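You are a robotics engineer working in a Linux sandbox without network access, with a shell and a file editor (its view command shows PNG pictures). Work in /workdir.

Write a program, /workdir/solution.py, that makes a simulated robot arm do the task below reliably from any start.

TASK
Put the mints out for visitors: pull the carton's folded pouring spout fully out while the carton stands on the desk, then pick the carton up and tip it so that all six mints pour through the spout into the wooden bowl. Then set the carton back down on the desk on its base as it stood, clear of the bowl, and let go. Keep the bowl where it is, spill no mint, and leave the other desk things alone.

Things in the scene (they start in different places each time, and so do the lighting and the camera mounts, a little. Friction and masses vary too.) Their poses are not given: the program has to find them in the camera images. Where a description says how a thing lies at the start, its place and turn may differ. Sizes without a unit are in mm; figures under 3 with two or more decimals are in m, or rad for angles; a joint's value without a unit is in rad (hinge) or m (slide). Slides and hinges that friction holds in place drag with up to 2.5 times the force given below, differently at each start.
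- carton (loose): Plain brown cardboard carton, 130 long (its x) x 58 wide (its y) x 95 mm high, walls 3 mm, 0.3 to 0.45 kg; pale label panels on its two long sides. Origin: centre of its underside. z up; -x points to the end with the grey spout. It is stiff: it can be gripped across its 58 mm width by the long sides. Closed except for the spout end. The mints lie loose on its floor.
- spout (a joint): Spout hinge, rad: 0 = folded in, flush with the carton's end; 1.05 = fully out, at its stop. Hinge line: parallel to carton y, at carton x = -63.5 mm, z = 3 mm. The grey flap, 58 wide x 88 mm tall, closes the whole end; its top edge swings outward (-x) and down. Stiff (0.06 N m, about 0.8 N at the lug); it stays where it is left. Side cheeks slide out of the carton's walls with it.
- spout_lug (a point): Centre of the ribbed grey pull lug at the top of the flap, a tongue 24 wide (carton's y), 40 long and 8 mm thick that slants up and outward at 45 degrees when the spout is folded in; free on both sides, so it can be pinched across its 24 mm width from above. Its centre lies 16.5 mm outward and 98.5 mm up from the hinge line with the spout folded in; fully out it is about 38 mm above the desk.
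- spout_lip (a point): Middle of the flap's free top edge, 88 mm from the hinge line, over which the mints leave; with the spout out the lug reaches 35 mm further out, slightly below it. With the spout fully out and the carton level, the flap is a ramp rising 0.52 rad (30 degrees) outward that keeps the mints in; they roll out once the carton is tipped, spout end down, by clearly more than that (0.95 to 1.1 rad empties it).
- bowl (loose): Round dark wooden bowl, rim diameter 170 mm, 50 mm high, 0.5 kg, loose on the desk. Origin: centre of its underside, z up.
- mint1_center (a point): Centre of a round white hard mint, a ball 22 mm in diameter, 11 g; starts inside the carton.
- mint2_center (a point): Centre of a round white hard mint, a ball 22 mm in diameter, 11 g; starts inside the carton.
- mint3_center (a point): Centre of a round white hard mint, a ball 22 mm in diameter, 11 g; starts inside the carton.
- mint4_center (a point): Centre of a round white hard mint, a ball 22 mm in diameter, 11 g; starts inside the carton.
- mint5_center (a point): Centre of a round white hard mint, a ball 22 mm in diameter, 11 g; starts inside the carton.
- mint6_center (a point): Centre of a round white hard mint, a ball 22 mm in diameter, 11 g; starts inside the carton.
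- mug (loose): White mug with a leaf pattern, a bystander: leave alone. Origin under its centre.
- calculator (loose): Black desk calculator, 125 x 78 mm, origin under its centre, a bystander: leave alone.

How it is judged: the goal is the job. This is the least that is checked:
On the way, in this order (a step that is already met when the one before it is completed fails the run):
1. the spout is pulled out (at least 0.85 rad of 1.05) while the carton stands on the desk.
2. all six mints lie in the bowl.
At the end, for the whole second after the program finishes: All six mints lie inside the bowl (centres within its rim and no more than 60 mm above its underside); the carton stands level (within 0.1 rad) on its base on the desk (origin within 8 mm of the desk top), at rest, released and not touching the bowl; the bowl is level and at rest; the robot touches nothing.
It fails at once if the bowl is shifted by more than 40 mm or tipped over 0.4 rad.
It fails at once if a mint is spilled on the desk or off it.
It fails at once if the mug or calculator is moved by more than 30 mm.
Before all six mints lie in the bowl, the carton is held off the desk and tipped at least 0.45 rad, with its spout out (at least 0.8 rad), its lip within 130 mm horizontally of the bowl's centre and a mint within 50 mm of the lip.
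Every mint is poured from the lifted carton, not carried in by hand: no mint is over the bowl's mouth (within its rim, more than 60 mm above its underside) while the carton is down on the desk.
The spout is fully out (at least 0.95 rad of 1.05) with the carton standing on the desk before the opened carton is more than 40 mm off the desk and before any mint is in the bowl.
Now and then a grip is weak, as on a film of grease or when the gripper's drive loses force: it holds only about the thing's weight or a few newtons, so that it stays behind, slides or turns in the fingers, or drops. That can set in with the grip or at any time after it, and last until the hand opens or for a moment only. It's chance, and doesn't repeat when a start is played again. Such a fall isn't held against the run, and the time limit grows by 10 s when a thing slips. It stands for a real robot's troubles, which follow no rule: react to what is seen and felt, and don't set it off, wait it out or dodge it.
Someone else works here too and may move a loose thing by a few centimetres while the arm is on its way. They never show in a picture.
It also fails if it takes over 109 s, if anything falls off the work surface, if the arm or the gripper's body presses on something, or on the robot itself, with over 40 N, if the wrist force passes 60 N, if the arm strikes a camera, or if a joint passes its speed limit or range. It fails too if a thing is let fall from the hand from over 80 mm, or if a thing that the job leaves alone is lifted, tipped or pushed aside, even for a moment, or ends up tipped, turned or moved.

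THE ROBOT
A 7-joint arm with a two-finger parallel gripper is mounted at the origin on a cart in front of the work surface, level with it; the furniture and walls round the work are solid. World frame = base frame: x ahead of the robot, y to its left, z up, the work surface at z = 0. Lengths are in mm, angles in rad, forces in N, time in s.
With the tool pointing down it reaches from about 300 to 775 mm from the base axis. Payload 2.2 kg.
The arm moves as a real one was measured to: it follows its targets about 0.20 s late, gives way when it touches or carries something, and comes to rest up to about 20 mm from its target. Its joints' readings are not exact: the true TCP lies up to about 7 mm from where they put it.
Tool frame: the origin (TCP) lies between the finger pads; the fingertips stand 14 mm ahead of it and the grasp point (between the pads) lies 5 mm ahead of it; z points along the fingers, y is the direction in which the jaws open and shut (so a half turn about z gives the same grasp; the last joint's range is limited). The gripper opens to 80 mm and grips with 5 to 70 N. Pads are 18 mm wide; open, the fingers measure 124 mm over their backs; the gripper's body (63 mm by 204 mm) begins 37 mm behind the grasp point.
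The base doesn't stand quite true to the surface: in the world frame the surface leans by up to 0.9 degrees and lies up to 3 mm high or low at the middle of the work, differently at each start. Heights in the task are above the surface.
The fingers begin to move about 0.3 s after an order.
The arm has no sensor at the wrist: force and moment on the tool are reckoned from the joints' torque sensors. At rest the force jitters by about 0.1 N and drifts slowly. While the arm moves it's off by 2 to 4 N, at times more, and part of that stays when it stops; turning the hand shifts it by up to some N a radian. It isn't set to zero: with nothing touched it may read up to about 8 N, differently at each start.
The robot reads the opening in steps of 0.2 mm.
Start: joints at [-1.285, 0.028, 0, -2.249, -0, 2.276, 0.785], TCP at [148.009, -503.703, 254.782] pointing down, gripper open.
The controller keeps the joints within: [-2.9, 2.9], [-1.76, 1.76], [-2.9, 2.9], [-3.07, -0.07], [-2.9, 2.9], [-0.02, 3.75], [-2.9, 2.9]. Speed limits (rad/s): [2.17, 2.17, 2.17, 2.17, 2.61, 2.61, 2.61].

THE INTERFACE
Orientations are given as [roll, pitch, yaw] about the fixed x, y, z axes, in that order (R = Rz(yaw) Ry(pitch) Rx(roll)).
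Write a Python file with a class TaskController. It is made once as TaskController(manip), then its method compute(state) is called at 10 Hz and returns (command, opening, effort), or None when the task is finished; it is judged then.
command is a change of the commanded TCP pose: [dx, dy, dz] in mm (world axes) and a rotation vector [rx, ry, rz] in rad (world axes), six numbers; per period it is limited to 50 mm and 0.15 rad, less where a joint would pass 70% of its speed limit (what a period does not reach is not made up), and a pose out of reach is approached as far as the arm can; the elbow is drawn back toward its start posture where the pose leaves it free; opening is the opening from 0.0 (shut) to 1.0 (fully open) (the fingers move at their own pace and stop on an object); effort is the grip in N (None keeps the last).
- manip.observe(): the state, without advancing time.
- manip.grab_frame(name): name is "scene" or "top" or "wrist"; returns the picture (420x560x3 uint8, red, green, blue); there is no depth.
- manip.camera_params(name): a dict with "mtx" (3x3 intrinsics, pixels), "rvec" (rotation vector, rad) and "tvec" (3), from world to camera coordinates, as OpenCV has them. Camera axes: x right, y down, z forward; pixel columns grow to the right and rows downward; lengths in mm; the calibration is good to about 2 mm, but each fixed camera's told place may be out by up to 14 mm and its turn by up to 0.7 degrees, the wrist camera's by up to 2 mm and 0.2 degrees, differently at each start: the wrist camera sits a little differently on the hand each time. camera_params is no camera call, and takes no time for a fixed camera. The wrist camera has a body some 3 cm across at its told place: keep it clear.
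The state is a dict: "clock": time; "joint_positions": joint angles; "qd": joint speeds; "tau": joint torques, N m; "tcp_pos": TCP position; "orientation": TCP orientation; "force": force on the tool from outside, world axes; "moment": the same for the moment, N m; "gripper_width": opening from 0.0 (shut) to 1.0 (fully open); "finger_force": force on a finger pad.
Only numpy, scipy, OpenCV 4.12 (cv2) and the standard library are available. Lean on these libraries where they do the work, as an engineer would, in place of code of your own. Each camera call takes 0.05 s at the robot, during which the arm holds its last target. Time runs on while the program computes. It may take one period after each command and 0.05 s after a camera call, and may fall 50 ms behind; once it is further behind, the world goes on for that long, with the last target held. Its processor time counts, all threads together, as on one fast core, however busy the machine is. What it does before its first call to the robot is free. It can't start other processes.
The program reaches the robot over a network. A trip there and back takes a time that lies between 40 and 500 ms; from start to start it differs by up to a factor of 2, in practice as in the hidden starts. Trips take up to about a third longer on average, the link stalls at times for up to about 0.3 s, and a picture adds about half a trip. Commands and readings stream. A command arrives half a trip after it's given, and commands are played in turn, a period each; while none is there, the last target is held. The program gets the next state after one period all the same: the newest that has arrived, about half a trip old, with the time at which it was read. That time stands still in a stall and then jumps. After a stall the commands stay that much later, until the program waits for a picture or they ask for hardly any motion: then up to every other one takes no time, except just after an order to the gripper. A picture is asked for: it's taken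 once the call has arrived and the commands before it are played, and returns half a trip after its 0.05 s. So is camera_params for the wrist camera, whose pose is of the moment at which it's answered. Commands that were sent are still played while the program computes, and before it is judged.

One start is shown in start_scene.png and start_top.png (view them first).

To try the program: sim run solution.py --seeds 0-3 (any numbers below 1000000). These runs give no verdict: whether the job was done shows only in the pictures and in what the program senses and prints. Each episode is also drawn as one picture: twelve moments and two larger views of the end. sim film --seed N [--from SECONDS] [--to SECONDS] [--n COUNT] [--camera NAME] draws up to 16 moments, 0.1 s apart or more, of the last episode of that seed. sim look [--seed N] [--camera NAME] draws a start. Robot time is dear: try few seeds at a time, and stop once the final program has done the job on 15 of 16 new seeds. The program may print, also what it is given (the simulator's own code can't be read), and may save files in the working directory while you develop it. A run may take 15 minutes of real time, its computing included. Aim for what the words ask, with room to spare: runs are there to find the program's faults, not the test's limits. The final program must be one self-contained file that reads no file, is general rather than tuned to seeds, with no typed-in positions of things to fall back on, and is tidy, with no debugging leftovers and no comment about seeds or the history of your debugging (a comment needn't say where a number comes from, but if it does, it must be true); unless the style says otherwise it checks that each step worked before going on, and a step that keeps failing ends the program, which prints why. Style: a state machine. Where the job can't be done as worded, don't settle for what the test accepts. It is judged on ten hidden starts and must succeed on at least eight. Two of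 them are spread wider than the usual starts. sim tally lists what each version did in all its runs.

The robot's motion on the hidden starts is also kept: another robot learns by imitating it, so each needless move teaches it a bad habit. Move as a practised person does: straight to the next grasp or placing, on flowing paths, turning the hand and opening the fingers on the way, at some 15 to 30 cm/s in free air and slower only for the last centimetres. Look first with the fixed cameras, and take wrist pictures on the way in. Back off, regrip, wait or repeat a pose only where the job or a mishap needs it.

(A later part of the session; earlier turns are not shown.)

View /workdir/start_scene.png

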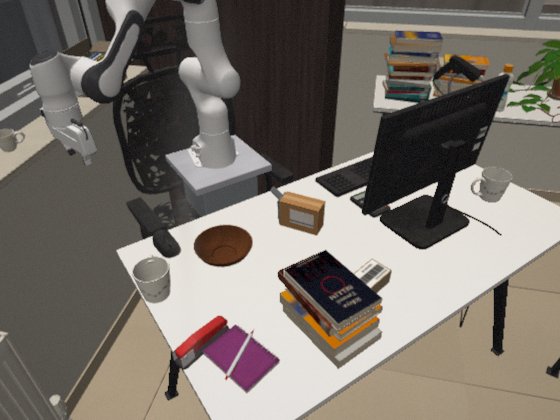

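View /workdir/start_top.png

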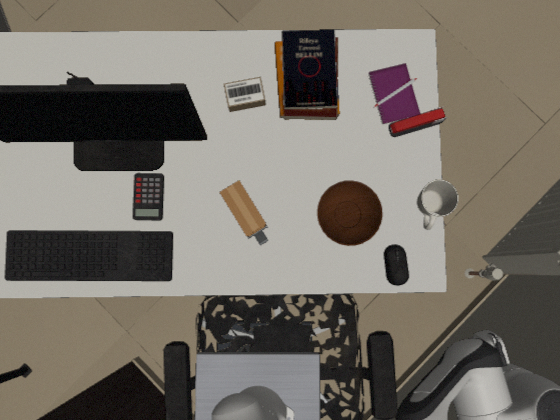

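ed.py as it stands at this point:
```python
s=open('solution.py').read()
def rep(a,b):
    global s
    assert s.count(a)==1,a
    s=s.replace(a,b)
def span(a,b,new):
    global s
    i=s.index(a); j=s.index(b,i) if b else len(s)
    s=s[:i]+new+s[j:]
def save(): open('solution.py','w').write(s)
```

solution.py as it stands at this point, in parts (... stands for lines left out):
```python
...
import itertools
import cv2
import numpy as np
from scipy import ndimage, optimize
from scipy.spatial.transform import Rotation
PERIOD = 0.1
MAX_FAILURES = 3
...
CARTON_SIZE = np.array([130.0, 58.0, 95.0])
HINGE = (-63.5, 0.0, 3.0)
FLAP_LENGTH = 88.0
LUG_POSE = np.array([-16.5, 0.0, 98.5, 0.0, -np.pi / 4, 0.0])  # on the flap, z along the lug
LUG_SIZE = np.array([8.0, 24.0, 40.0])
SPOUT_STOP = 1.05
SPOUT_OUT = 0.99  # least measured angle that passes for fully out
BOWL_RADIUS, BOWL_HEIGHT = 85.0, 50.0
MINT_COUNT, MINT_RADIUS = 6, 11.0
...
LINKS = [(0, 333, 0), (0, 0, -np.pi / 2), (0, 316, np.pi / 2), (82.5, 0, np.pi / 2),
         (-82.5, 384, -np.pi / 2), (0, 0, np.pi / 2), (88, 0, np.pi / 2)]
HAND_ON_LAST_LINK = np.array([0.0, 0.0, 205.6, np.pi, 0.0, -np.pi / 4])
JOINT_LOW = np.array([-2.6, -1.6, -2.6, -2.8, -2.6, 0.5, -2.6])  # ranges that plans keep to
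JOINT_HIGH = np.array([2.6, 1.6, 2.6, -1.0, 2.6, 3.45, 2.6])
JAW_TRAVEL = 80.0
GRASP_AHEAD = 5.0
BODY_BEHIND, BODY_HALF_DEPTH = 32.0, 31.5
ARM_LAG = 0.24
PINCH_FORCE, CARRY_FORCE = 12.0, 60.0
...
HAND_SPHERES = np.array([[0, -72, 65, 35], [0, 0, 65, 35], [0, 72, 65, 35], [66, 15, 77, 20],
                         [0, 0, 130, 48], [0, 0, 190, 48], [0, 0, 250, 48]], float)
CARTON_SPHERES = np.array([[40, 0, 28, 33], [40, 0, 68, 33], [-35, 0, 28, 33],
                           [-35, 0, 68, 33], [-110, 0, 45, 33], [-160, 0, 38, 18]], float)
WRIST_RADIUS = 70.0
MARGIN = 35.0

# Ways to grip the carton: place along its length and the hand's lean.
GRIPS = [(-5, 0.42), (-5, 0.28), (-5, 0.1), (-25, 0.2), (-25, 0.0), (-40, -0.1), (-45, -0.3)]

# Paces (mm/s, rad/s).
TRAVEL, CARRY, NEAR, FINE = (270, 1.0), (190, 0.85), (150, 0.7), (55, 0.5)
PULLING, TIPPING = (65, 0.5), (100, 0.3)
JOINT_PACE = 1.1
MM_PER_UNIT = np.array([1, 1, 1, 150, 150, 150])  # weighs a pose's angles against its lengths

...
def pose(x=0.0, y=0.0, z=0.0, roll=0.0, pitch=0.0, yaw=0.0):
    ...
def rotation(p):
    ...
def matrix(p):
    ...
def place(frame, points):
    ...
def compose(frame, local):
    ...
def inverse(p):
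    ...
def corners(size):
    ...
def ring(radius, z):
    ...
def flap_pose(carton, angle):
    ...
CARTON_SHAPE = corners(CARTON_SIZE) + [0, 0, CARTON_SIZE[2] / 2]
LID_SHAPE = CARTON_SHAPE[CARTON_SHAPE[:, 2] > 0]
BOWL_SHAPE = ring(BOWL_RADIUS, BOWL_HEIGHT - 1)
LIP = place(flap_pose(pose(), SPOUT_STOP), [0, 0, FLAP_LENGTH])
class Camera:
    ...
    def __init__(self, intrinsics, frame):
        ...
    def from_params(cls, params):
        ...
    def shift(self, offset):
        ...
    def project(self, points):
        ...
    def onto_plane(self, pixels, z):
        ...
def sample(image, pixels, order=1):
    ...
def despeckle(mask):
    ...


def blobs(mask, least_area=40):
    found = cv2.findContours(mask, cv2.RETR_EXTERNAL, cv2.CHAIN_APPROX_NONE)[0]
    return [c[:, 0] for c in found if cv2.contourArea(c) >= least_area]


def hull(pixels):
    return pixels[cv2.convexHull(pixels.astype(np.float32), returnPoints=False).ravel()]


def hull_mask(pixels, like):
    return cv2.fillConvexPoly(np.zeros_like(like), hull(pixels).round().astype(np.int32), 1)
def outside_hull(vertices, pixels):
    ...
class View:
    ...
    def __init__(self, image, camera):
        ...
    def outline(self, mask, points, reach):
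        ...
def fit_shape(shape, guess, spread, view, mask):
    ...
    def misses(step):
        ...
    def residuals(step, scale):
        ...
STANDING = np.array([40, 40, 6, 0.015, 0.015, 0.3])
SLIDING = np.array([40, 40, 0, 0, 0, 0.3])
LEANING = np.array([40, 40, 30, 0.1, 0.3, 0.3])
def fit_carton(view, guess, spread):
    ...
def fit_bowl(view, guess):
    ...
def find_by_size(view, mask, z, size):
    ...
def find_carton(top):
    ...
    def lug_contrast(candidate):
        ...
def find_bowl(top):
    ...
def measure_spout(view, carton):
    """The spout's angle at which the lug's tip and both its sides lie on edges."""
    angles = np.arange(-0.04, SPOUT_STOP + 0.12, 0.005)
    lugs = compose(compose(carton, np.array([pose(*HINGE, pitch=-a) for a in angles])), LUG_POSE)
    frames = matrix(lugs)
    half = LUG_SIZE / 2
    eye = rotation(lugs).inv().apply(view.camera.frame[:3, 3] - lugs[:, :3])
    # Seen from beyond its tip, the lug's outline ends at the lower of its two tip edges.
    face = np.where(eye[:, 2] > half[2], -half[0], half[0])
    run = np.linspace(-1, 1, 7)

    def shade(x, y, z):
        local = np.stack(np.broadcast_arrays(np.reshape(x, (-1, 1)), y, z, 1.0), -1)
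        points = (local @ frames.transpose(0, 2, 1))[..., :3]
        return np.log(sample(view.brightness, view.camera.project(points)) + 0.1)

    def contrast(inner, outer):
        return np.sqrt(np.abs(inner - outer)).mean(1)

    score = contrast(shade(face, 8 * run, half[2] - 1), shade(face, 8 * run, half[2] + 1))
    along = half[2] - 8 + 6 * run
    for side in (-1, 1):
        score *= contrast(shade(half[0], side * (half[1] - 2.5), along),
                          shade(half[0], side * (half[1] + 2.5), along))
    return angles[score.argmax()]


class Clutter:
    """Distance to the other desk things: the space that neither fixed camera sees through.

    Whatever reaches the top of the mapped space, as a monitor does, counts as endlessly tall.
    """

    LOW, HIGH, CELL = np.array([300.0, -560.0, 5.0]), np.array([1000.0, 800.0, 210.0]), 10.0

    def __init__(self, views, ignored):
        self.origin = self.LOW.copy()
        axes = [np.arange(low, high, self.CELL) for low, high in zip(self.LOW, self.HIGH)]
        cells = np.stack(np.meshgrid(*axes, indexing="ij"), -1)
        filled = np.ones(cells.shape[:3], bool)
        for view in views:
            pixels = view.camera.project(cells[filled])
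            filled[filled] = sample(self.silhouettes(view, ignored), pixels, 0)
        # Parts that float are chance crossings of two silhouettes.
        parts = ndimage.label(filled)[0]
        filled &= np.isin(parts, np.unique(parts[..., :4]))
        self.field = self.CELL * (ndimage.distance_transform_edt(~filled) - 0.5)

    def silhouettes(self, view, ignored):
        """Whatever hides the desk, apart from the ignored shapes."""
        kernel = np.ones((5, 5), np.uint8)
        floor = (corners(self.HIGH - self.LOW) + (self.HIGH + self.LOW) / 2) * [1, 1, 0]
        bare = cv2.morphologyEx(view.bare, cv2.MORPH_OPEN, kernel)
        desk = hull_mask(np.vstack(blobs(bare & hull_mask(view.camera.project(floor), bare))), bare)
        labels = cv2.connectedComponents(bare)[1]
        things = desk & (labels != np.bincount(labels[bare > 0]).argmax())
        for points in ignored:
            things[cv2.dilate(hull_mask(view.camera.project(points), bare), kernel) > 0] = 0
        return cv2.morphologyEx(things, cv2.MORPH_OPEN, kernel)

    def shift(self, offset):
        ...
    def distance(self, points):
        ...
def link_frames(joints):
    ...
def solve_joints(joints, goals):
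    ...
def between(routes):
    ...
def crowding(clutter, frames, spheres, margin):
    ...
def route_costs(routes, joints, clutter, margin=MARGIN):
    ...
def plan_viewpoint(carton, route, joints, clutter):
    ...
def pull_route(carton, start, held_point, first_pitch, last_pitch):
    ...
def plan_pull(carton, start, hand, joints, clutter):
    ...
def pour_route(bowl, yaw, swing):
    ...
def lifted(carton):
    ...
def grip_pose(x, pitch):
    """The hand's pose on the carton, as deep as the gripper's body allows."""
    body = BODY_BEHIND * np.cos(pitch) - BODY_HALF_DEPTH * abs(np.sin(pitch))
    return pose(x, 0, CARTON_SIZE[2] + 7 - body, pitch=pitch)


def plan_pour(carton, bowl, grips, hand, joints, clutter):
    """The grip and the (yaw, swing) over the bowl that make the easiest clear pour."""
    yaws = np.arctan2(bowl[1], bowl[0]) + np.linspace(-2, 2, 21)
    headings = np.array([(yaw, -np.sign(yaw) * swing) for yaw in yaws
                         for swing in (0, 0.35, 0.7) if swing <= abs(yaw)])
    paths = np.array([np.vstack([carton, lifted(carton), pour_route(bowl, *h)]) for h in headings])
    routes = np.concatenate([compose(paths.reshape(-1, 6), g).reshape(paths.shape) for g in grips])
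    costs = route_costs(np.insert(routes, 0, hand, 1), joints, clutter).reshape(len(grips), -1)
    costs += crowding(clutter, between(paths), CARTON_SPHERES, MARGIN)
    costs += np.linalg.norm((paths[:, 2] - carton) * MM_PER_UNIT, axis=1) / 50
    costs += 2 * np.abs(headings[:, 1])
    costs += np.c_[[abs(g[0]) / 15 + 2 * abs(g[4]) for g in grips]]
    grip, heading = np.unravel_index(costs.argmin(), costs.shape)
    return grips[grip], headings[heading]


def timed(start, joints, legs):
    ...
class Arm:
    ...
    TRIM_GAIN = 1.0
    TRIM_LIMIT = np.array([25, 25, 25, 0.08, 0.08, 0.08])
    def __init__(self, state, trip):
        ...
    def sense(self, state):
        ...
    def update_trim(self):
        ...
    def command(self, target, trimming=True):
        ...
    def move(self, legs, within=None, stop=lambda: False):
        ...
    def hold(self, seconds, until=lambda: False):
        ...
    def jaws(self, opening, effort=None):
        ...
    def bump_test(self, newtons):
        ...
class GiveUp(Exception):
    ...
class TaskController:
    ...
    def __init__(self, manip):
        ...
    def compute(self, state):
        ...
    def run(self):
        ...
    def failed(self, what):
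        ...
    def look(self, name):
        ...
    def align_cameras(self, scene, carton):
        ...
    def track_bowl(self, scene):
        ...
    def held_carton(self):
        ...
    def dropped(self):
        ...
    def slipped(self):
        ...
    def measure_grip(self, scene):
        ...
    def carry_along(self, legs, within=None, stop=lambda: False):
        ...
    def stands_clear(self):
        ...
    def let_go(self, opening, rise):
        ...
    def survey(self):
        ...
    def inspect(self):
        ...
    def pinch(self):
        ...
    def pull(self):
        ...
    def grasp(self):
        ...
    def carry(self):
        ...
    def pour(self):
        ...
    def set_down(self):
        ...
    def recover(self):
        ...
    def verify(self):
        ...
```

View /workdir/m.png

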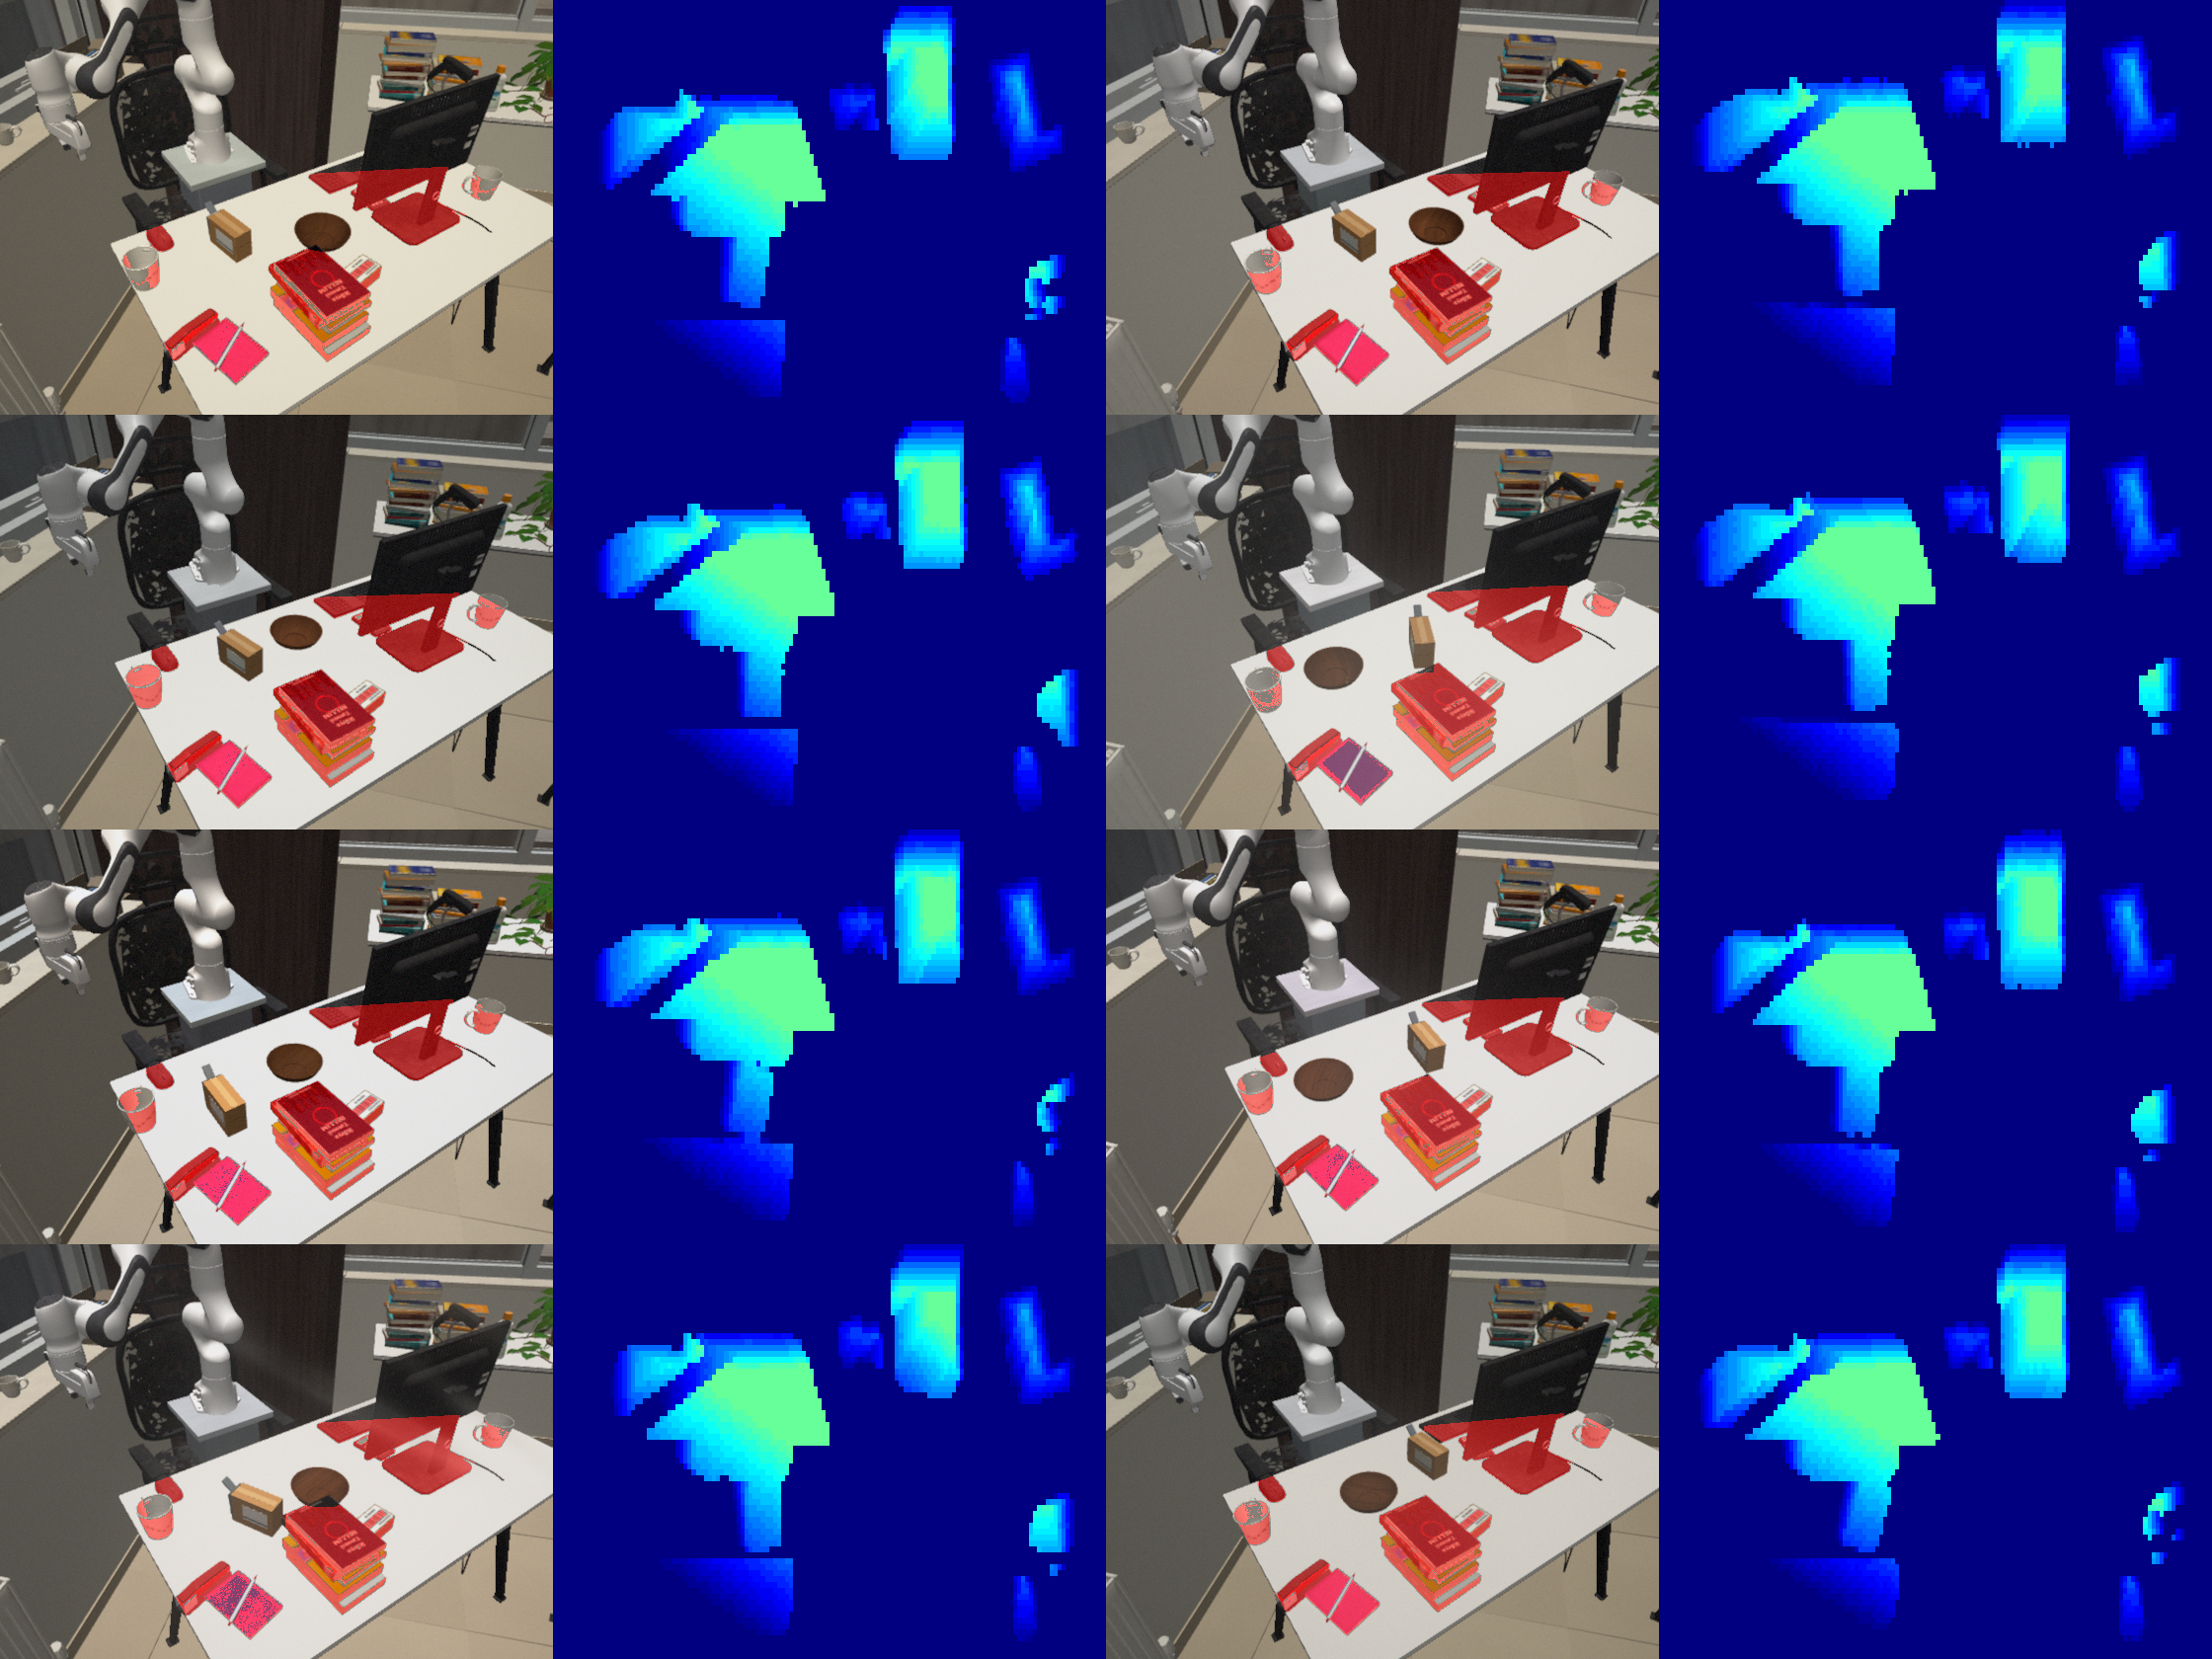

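```bash
cd /workdir; python3 - <<'E'
from ed import *
rep("Whatever reaches the top of the mapped space, as a monitor does, counts as endlessly tall.","The largest thing to reach the top of the mapped space, the monitor, counts as endlessly tall.")
rep('''        self.field = self.CELL * (ndimage.distance_transform_edt(~filled) - 0.5)
''','''        tall = largest_part(filled[..., -1])
        filled = np.dstack([filled] + [tall] * 10)
        outside, inside = (ndimage.distance_transform_edt(m) for m in (~filled, filled))
        self.field = self.CELL * (outside - inside + filled - 0.5)
''')
rep('''        labels = cv2.connectedComponents(bare)[1]
        things = desk & (labels != np.bincount(labels[bare > 0]).argmax())
''','''        things = desk & ~largest_part(bare > 0)
''')
rep("def hull(pixels)",'''def largest_part(mask):
    labels = ndimage.label(mask)[0]
    return mask & (labels == np.bincount(labels[mask], minlength=1).argmax())


def hull(pixels)''')
rep("800.0, 210.0]), 10.0","700.0, 210.0]), 12.0")
rep("    yaws = np.arctan2(bowl[1], bowl[0]) + np.linspace(-2, 2, 21)\n","")
rep("for yaw in yaws\n                         for swing in (0, 0.35, 0.7) if swing <= abs(yaw)])","for yaw in np.linspace(-2, 2.8, 25)\n                         for swing in (0, 0.35, 0.7) if swing <= abs(yaw) / 1.5])")
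rep("GRIPS = [(-5, 0.42),","GRIPS = [(0, 0.55), (-5, 0.42),"); rep(" (-40, -0.1), (-45, -0.3)]","\n         (-40, -0.1), (-45, -0.3)]")
rep("CARTON_SIZE[2] + 7 - body","CARTON_SIZE[2] + 6 - body")
rep("2 * abs(g[4]) for","10 * g[4] ** 2 for")
rep("costs += 2 * np.abs(headings","costs += 4 * np.abs(headings")
save()
E
python3 t4.py | cut -c1-190 | awk '{print}' | sed 's/pull.*| //'
```

```text
0 [592.   6.] -0.48 [ 544. -264.] vp 0.15 grip -5 0.10 yaw 1.00 -0.0 q4 -1.9 q5 1.0 q6 2.5 q7 1.4 []
1 [ 525. -199.] 0.17 [653.  45.] vp 0.15 grip 0 0.55 yaw -1.60 0.7 q4 -1.6 q5 0.6 q6 2.5 q7 2.2 [(2, (13, 'mon'))]
2 [ 528. -184.] 0.21 [612.  54.] vp 0.15 grip 0 0.55 yaw -1.20 0.0 q4 -1.5 q5 0.6 q6 2.4 q7 2.5 []
3 [ 524. -177.] 0.25 [506.  32.] vp 0.15 grip -5 0.42 yaw -0.80 0.0 q4 -1.8 q5 1.2 q6 2.7 q7 2.6 []
4 [591.  55.] -0.14 [ 559. -277.] vp 0.15 grip -25 0.00 yaw 1.00 -0.0 q4 -1.9 q5 1.0 q6 2.6 q7 1.5 []
5 [ 639. -273.] -0.00 [587. -13.] vp 0.15 grip -5 0.42 yaw -1.20 0.0 q4 -1.1 q5 0.9 q6 2.5 q7 2.6 []
6 [549. 104.] 0.08 [ 591. -140.] vp 0.15 grip -25 0.00 yaw 1.40 -0.0 q4 -1.8 q5 1.0 q6 2.7 q7 1.5 []
7 [ 637. -209.] 0.44 [650.  -5.] vp 0.15 grip -5 0.28 yaw -1.60 0.7 q4 -1.5 q5 1.1 q6 2.6 q7 2.6 []
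8 [506. 161.] 0.62 [ 658. -205.] vp 0.15 grip -25 0.00 yaw 1.60 -0.0 q4 -1.2 q5 0.8 q6 2.7 q7 1.5 []
9 [ 578. -252.] 0.26 [678.  11.] vp 0.15 grip 0 0.55 yaw -1.80 0.7 q4 -1.3 q5 0.5 q6 2.4 q7 2.3 [(2, (22, 'mon')), (3, (21, 'book'))]
10 [631.  20.] -0.06 [ 615. -302.] vp 0.15 grip -40 -0.10 yaw 1.40 -0.0 q4 -1.2 q5 0.8 q6 2.7 q7 1.5 []
11 [ 613. -174.] -0.31 [614.  42.] vp 0.15 grip -5 0.42 yaw -1.20 0.0 q4 -1.4 q5 0.8 q6 2.4 q7 2.7 []
12 [ 533. -204.] 0.01 [614.  55.] vp 0.15 grip 0 0.55 yaw -1.20 0.0 q4 -1.5 q5 0.6 q6 2.4 q7 2.5 []
13 [635.  60.] 0.29 [ 545. -286.] vp 0.05 grip -45 -0.30 yaw 0.80 -0.0 q4 -1.9 q5 1.4 q6 3.0 q7 1.7 []
14 [ 523. -231.] -0.02 [594.  75.] vp 0.15 grip 0 0.55 yaw 2.80 -0.0 q4 -1.6 q5 0.8 q6 2.8 q7 2.0 []
15 [ 632. -289.] -0.21 [631.  16.] vp 0.15 grip -5 0.42 yaw -1.40 0.3 q4 -1.0 q5 0.8 q6 2.5 q7 2.5 []
16 [ 517. -185.] -0.13 [528. 118.] vp 0.15 grip 0 0.55 yaw -1.40 0.3 q4 -1.7 q5 0.7 q6 2.4 q7 2.6 []
17 [ 573. -290.] -0.15 [602.  48.] vp 0.15 grip 0 0.55 yaw -1.20 0.0 q4 -1.2 q5 0.6 q6 2.4 q7 2.5 [(2, (20, 'mug'))]
18 [ 494. -219.] 0.30 [570.  94.] vp 0.15 grip -5 0.28 yaw 2.80 -0.3 q4 -1.8 q5 0.5 q6 2.7 q7 1.8 []
19 [ 526. -185.] -0.41 [620.  40.] vp 0.15 grip 0 0.55 yaw -1.40 0.3 q4 -1.7 q5 0.6 q6 2.4 q7 2.4 []
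20 [650. -41.] -0.12 [ 620. -348.] vp 0.15 grip -5 0.10 yaw 1.60 -0.0 q4 -1.0 q5 0.6 q6 2.4 q7 1.5 []
21 [ 520. -101.] -0.32 [ 643. -288.] vp 0.15 grip -5 0.10 yaw 1.40 -0.0 q4 -1.3 q5 0.7 q6 2.6 q7 1.4 []
22 [585.   3.] -0.27 [ 600. -287.] vp 0.15 grip -5 0.10 yaw 1.20 -0.0 q4 -1.6 q5 0.8 q6 2.5 q7 1.4 []
23 [549. 132.] -0.15 [ 597. -252.] vp 0.15 grip -40 -0.10 yaw 1.20 -0.0 q4 -1.6 q5 1.0 q6 2.8 q7 1.5 []
24 [ 545. -174.] -0.10 [568.  82.] vp 0.15 grip -5 0.10 yaw 2.60 -0.0 q4 -1.6 q5 0.4 q6 2.6 q7 1.9 []
25 [660. -16.] -0.14 [ 634. -187.] vp 0.05 grip -25 0.00 yaw 1.40 -0.0 q4 -1.6 q5 0.8 q6 2.5 q7 1.4 []
26 [ 484. -245.] -0.60 [594.  69.] vp 0.15 grip 0 0.55 yaw -1.40 0.0 q4 -1.8 q5 0.6 q6 2.3 q7 2.7 []
27 [ 649. -132.] -0.40 [ 505. -219.] vp 0.15 grip -25 0.00 yaw 0.80 -0.0 q4 -1.9 q5 1.3 q6 2.7 q7 1.6 []
28 [690.  50.] -0.59 [ 484. -226.] vp -0.15 grip 0 0.55 yaw 0.60 -0.0 q4 -0.9 q5 0.8 q6 2.6 q7 1.6 [(1, (18, 'mon')), (2, (-35, 'mon'))]
29 [ 642. -109.] 0.38 [607.  84.] vp 0.15 grip -5 0.42 yaw 2.80 -0.0 q4 -1.4 q5 0.5 q6 2.8 q7 2.0 [(2, (20, 'mon'))]
30 [682.  22.] 0.72 [ 588. -209.] vp 0.15 grip -40 -0.10 yaw 1.20 -0.0 q4 -1.8 q5 1.0 q6 2.6 q7 1.6 []
31 [ 541. -177.] 0.26 [642.  -0.] vp 0.15 grip -5 0.42 yaw -1.40 0.3 q4 -1.6 q5 0.8 q6 2.5 q7 2.5 []
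32 [520. -90.] 0.22 [ 590. -278.] vp 0.15 grip -5 0.10 yaw 1.20 -0.0 q4 -1.7 q5 0.8 q6 2.6 q7 1.4 []
33 [ 642. -229.] -0.08 [573. -77.] vp 0.15 grip -5 0.10 yaw 1.40 -0.0 q4 -1.6 q5 1.0 q6 2.5 q7 1.5 []
34 [580. 139.] 0.05 [ 647. -126.] vp 0.15 grip -45 -0.30 yaw 2.00 -0.3 q4 -1.3 q5 0.9 q6 3.1 q7 1.6 []
35 [ 520. -270.] 0.41 [520.  35.] vp 0.15 grip -5 0.42 yaw -0.80 0.0 q4 -1.8 q5 1.1 q6 2.7 q7 2.6 [(3, (5, 'mouse'))]
36 [575. -82.] -0.42 [ 608. -300.] vp 0.15 grip -5 0.10 yaw 1.20 -0.0 q4 -1.5 q5 0.8 q6 2.5 q7 1.4 []
37 [ 495. -177.] 0.19 [607.  92.] vp 0.15 grip 0 0.55 yaw -1.40 0.0 q4 -1.7 q5 0.6 q6 2.3 q7 2.7 [(2, (5, 'mon'))]
38 [626.  80.] 0.09 [ 557. -301.] vp -0.05 grip -45 -0.30 yaw 1.00 -0.3 q4 -1.9 q5 1.5 q6 3.0 q7 1.7 [(3, (17, 'mon'))]
39 [ 566. -130.] 0.05 [574. 122.] vp 0.15 grip 0 0.55 yaw 2.80 -0.3 q4 -1.6 q5 0.7 q6 2.8 q7 1.7 []
40 [ 601. -271.] -0.73 [538.  17.] vp 0.15 grip -5 0.42 yaw -0.80 0.0 q4 -1.3 q5 1.1 q6 2.7 q7 2.5 []
41 [619. -19.] 0.07 [ 595. -167.] vp 0.15 grip -5 0.10 yaw 1.00 -0.0 q4 -1.8 q5 1.1 q6 2.5 q7 1.4 []
42 [583.  43.] 0.21 [ 543. -175.] vp 0.15 grip -5 0.10 yaw 1.00 -0.0 q4 -2.0 q5 1.2 q6 2.5 q7 1.5 []
43 [686.  44.] -0.21 [ 609. -316.] vp -0.15 grip -45 -0.30 yaw 1.80 -0.3 q4 -1.0 q5 0.8 q6 2.9 q7 1.6 [(2, (21, 'mon'))]
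44 [501.  85.] 0.52 [ 652. -280.] vp 0.15 grip -5 0.10 yaw 1.60 -0.0 q4 -1.1 q5 0.6 q6 2.6 q7 1.4 []
45 [563.  51.] 0.48 [ 644. -194.] vp 0.15 grip -5 0.10 yaw 1.60 -0.0 q4 -1.4 q5 0.7 q6 2.5 q7 1.5 []
46 [ 606. -244.] -0.32 [605. -92.] vp 0.15 grip -5 0.28 yaw -1.00 0.0 q4 -1.4 q5 1.1 q6 2.7 q7 2.6 []
47 [529. -86.] -0.06 [ 658. -224.] vp 0.15 grip -5 0.10 yaw 1.60 -0.0 q4 -1.3 q5 0.6 q6 2.5 q7 1.4 []
48 [563. 103.] -0.32 [ 556. -280.] vp 0.15 grip -25 0.00 yaw 1.00 -0.0 q4 -1.9 q5 1.1 q6 2.7 q7 1.5 []
49 [ 561. -119.] 0.65 [550.  46.] vp 0.15 grip -5 0.10 yaw 2.40 -0.0 q4 -1.8 q5 0.5 q6 2.6 q7 1.8 []
50 [648. -36.] 0.48 [ 607. -277.] vp 0.15 grip -5 0.10 yaw 1.20 -0.0 q4 -1.6 q5 0.8 q6 2.3 q7 1.4 []
51 [ 603. -262.] 0.15 [587. -69.] vp 0.15 grip -5 0.42 yaw -1.00 0.0 q4 -1.3 q5 0.9 q6 2.7 q7 2.4 [(1, (20, 'mug'))]
52 [ 551. -308.] -0.74 [639.  12.] vp 0.15 grip -45 -0.30 yaw 2.80 -0.7 q4 -1.1 q5 0.8 q6 3.0 q7 2.0 [(2, (18, 'mon'))]
53 [ 539. -193.] -0.09 [530. -15.] vp 0.15 grip -5 0.42 yaw -0.80 0.0 q4 -1.7 q5 1.1 q6 2.8 q7 2.5 []
54 [ 567. -267.] -0.08 [491.  -9.] vp 0.15 grip -5 0.42 yaw -0.80 0.0 q4 -1.5 q5 1.2 q6 2.8 q7 2.6 []
55 [ 547. -237.] -0.00 [566.  73.] vp 0.15 grip -5 0.10 yaw 2.60 -0.0 q4 -1.6 q5 0.4 q6 2.6 q7 1.9 []
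56 [672. -22.] 0.17 [ 555. -204.] vp 0.15 grip -5 0.10 yaw 1.20 -0.0 q4 -1.6 q5 1.0 q6 2.5 q7 1.5 []
57 [555.  46.] -0.34 [ 644. -220.] vp 0.15 grip -5 0.10 yaw 1.40 -0.0 q4 -1.5 q5 0.8 q6 2.5 q7 1.4 []
58 [588. -90.] -0.24 [ 616. -301.] vp 0.15 grip -5 0.10 yaw 1.40 -0.0 q4 -1.4 q5 0.7 q6 2.4 q7 1.4 []
59 [513.   7.] -0.20 [ 563. -160.] vp 0.15 grip -5 0.10 yaw 1.00 -0.0 q4 -1.9 q5 1.2 q6 2.6 q7 1.4 []
60 [ 611. -176.] 0.60 [519. -48.] vp 0.15 grip -5 0.10 yaw 1.20 -0.0 q4 -1.8 q5 1.2 q6 2.6 q7 1.5 []
61 [ 626. -185.] 0.25 [646. 109.] vp 0.15 grip 0 0.55 yaw -2.00 0.7 q4 -1.2 q5 0.6 q6 2.5 q7 2.6 [(2, (-22, 'mon'))]
62 [ 561. -110.] -0.20 [627.  25.] vp 0.15 grip -5 0.42 yaw -1.40 0.3 q4 -1.7 q5 0.8 q6 2.5 q7 2.5 []
63 [641.  84.] 0.07 [ 623. -287.] vp -0.05 grip -45 -0.30 yaw 1.40 -0.0 q4 -1.1 q5 0.9 q6 3.0 q7 1.4 [(3, (7, 'mon'))]
64 [631.  56.] -0.28 [ 596. -187.] vp -0.05 grip -45 -0.30 yaw 1.00 -0.0 q4 -1.9 q5 1.1 q6 3.0 q7 1.6 []
65 [632. -33.] 0.25 [ 570. -286.] vp 0.15 grip -5 0.10 yaw 1.00 -0.0 q4 -1.8 q5 1.0 q6 2.4 q7 1.4 []
66 [644.  67.] 0.02 [ 624. -318.] vp -0.05 grip -45 -0.30 yaw 1.40 -0.0 q4 -0.9 q5 0.8 q6 3.0 q7 1.4 []
67 [ 524. -304.] -0.43 [ 573. -108.] vp 0.15 grip -40 -0.10 yaw 0.80 -0.0 q4 -2.0 q5 1.5 q6 2.8 q7 1.7 []
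68 [638.  43.] 0.27 [ 632. -152.] vp 0.05 grip -40 -0.10 yaw 1.20 -0.0 q4 -1.7 q5 1.0 q6 2.7 q7 1.5 []
69 [635. -59.] 0.09 [ 530. -219.] vp 0.15 grip -5 0.10 yaw 0.80 -0.0 q4 -1.8 q5 1.2 q6 2.6 q7 1.4 []
70 [526.  68.] 0.29 [ 631. -164.] vp 0.15 grip -5 0.10 yaw 1.40 -0.0 q4 -1.7 q5 0.8 q6 2.6 q7 1.4 []
71 [533. 116.] 0.13 [ 630. -224.] vp 0.15 grip -5 0.10 yaw 1.60 -0.0 q4 -1.4 q5 0.7 q6 2.5 q7 1.5 []
72 [ 628. -262.] -0.42 [595.  43.] vp 0.15 grip -5 0.42 yaw -1.20 0.0 q4 -1.1 q5 0.8 q6 2.4 q7 2.7 []
73 [ 552. -306.] -0.69 [588. -50.] vp 0.15 grip -40 -0.10 yaw 1.60 -0.0 q4 -1.8 q5 0.9 q6 2.7 q7 1.6 []
74 [601. -93.] 0.09 [ 588. -276.] vp 0.15 grip -5 0.10 yaw 1.20 -0.0 q4 -1.7 q5 0.8 q6 2.4 q7 1.4 []
75 [ 624. -170.] 0.08 [607.  55.] vp 0.15 grip -5 0.42 yaw -1.20 0.0 q4 -1.4 q5 0.8 q6 2.4 q7 2.7 [(2, (22, 'mon'))]
76 [ 628. -217.] -0.55 [520.  68.] vp 0.15 grip -5 0.42 yaw -0.80 0.0 q4 -1.3 q5 1.1 q6 2.7 q7 2.6 []
77 [533. -69.] -0.30 [ 528. -308.] vp 0.15 grip -5 0.10 yaw 0.80 -0.0 q4 -1.8 q5 1.1 q6 2.5 q7 1.4 []
78 [ 557. -334.] -0.33 [539.   6.] vp 0.15 grip -45 -0.30 yaw 2.20 -0.0 q4 -1.6 q5 0.7 q6 3.0 q7 1.8 [(2, (9, 'mug')), (3, (15, 'mouse'))]
79 [549.  91.] 0.21 [ 570. -299.] vp 0.15 grip -5 0.10 yaw 1.20 -0.0 q4 -1.7 q5 0.9 q6 2.5 q7 1.4 []
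80 [583. -69.] -0.35 [ 575. -219.] vp 0.15 grip -5 0.10 yaw 1.00 -0.0 q4 -1.8 q5 1.0 q6 2.5 q7 1.4 []
81 [ 530. -305.] -0.27 [561.  46.] vp 0.15 grip -45 -0.30 yaw 2.80 -0.0 q4 -1.0 q5 0.6 q6 3.1 q7 2.0 []
82 [ 616. -318.] 0.33 [548.  21.] vp 0.15 grip -5 0.42 yaw -1.00 0.0 q4 -1.2 q5 1.0 q6 2.6 q7 2.6 [(1, (-16, 'mug')), (3, (18, 'mug'))]
83 [ 570. -165.] 0.19 [627.  61.] vp 0.15 grip 0 0.55 yaw -1.80 0.7 q4 -1.5 q5 0.6 q6 2.4 q7 2.4 [(2, (11, 'mon'))]
84 [632. -33.] 0.50 [ 610. -312.] vp 0.15 grip -5 0.10 yaw 1.20 -0.0 q4 -1.5 q5 0.8 q6 2.4 q7 1.4 []
85 [ 586. -164.] -0.16 [579.  31.] vp 0.15 grip 0 0.55 yaw -1.20 0.0 q4 -1.4 q5 0.7 q6 2.4 q7 2.5 []
86 [554.  77.] -0.04 [ 625. -180.] vp 0.15 grip -25 0.00 yaw 1.20 -0.0 q4 -1.7 q5 1.0 q6 2.7 q7 1.4 []
87 [613.  89.] 0.60 [ 653. -225.] vp 0.05 grip -40 -0.10 yaw 2.40 -0.7 q4 -1.0 q5 0.8 q6 2.7 q7 1.9 [(3, (17, 'mon'))]
88 [ 543. -259.] 0.32 [534.  29.] vp 0.15 grip -5 0.42 yaw -0.80 0.0 q4 -1.7 q5 1.1 q6 2.7 q7 2.6 [(3, (15, 'mouse'))]
89 [ 579. -131.] -0.50 [557. 120.] vp 0.15 grip -5 0.42 yaw 2.80 -0.3 q4 -1.7 q5 0.5 q6 2.8 q7 1.7 []
90 [514. -41.] 0.07 [ 570. -286.] vp 0.15 grip -5 0.10 yaw 1.20 -0.0 q4 -1.7 q5 0.9 q6 2.6 q7 1.4 []
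91 [530.  14.] -0.22 [ 643. -171.] vp 0.15 grip -5 0.10 yaw 1.40 -0.0 q4 -1.6 q5 0.8 q6 2.6 q7 1.4 []
92 [ 606. -337.] -0.27 [575. -77.] vp 0.05 grip -5 0.42 yaw -1.00 0.0 q4 -1.0 q5 1.0 q6 2.7 q7 2.5 [(2, (9, 'mug'))]
93 [ 569. -342.] -0.63 [665.  20.] vp 0.15 grip -45 -0.30 yaw 2.80 -0.7 q4 -0.9 q5 0.8 q6 3.0 q7 1.9 [(2, (1, 'mon')), (3, (12, 'mug'))]
94 [509. 130.] 0.12 [ 638. -197.] vp 0.15 grip -5 0.10 yaw 1.60 -0.0 q4 -1.4 q5 0.7 q6 2.6 q7 1.5 []
95 [ 522. -301.] -0.43 [653. 148.] vp 0.15 grip 0 0.55 yaw -1.80 0.3 q4 -1.4 q5 0.5 q6 2.4 q7 2.8 [(2, (-35, 'mon')), (3, (9, 'mon'))]
96 [680.   1.] 0.12 [ 562. -250.] vp 0.05 grip -40 -0.10 yaw 1.20 -0.0 q4 -1.8 q5 1.0 q6 2.7 q7 1.6 []
97 [ 615. -157.] -0.30 [594.  57.] vp 0.15 grip -5 0.10 yaw 2.80 -0.0 q4 -1.4 q5 0.3 q6 2.5 q7 2.0 []
98 [ 612. -252.] -0.19 [557.  43.] vp 0.15 grip -5 0.42 yaw -1.00 0.0 q4 -1.3 q5 1.0 q6 2.6 q7 2.6 []
99 [ 651. -196.] 0.62 [514.   5.] vp 0.15 grip -5 0.10 yaw 2.20 -0.0 q4 -1.6 q5 0.6 q6 2.6 q7 1.8 []
0.22503768499999666
```

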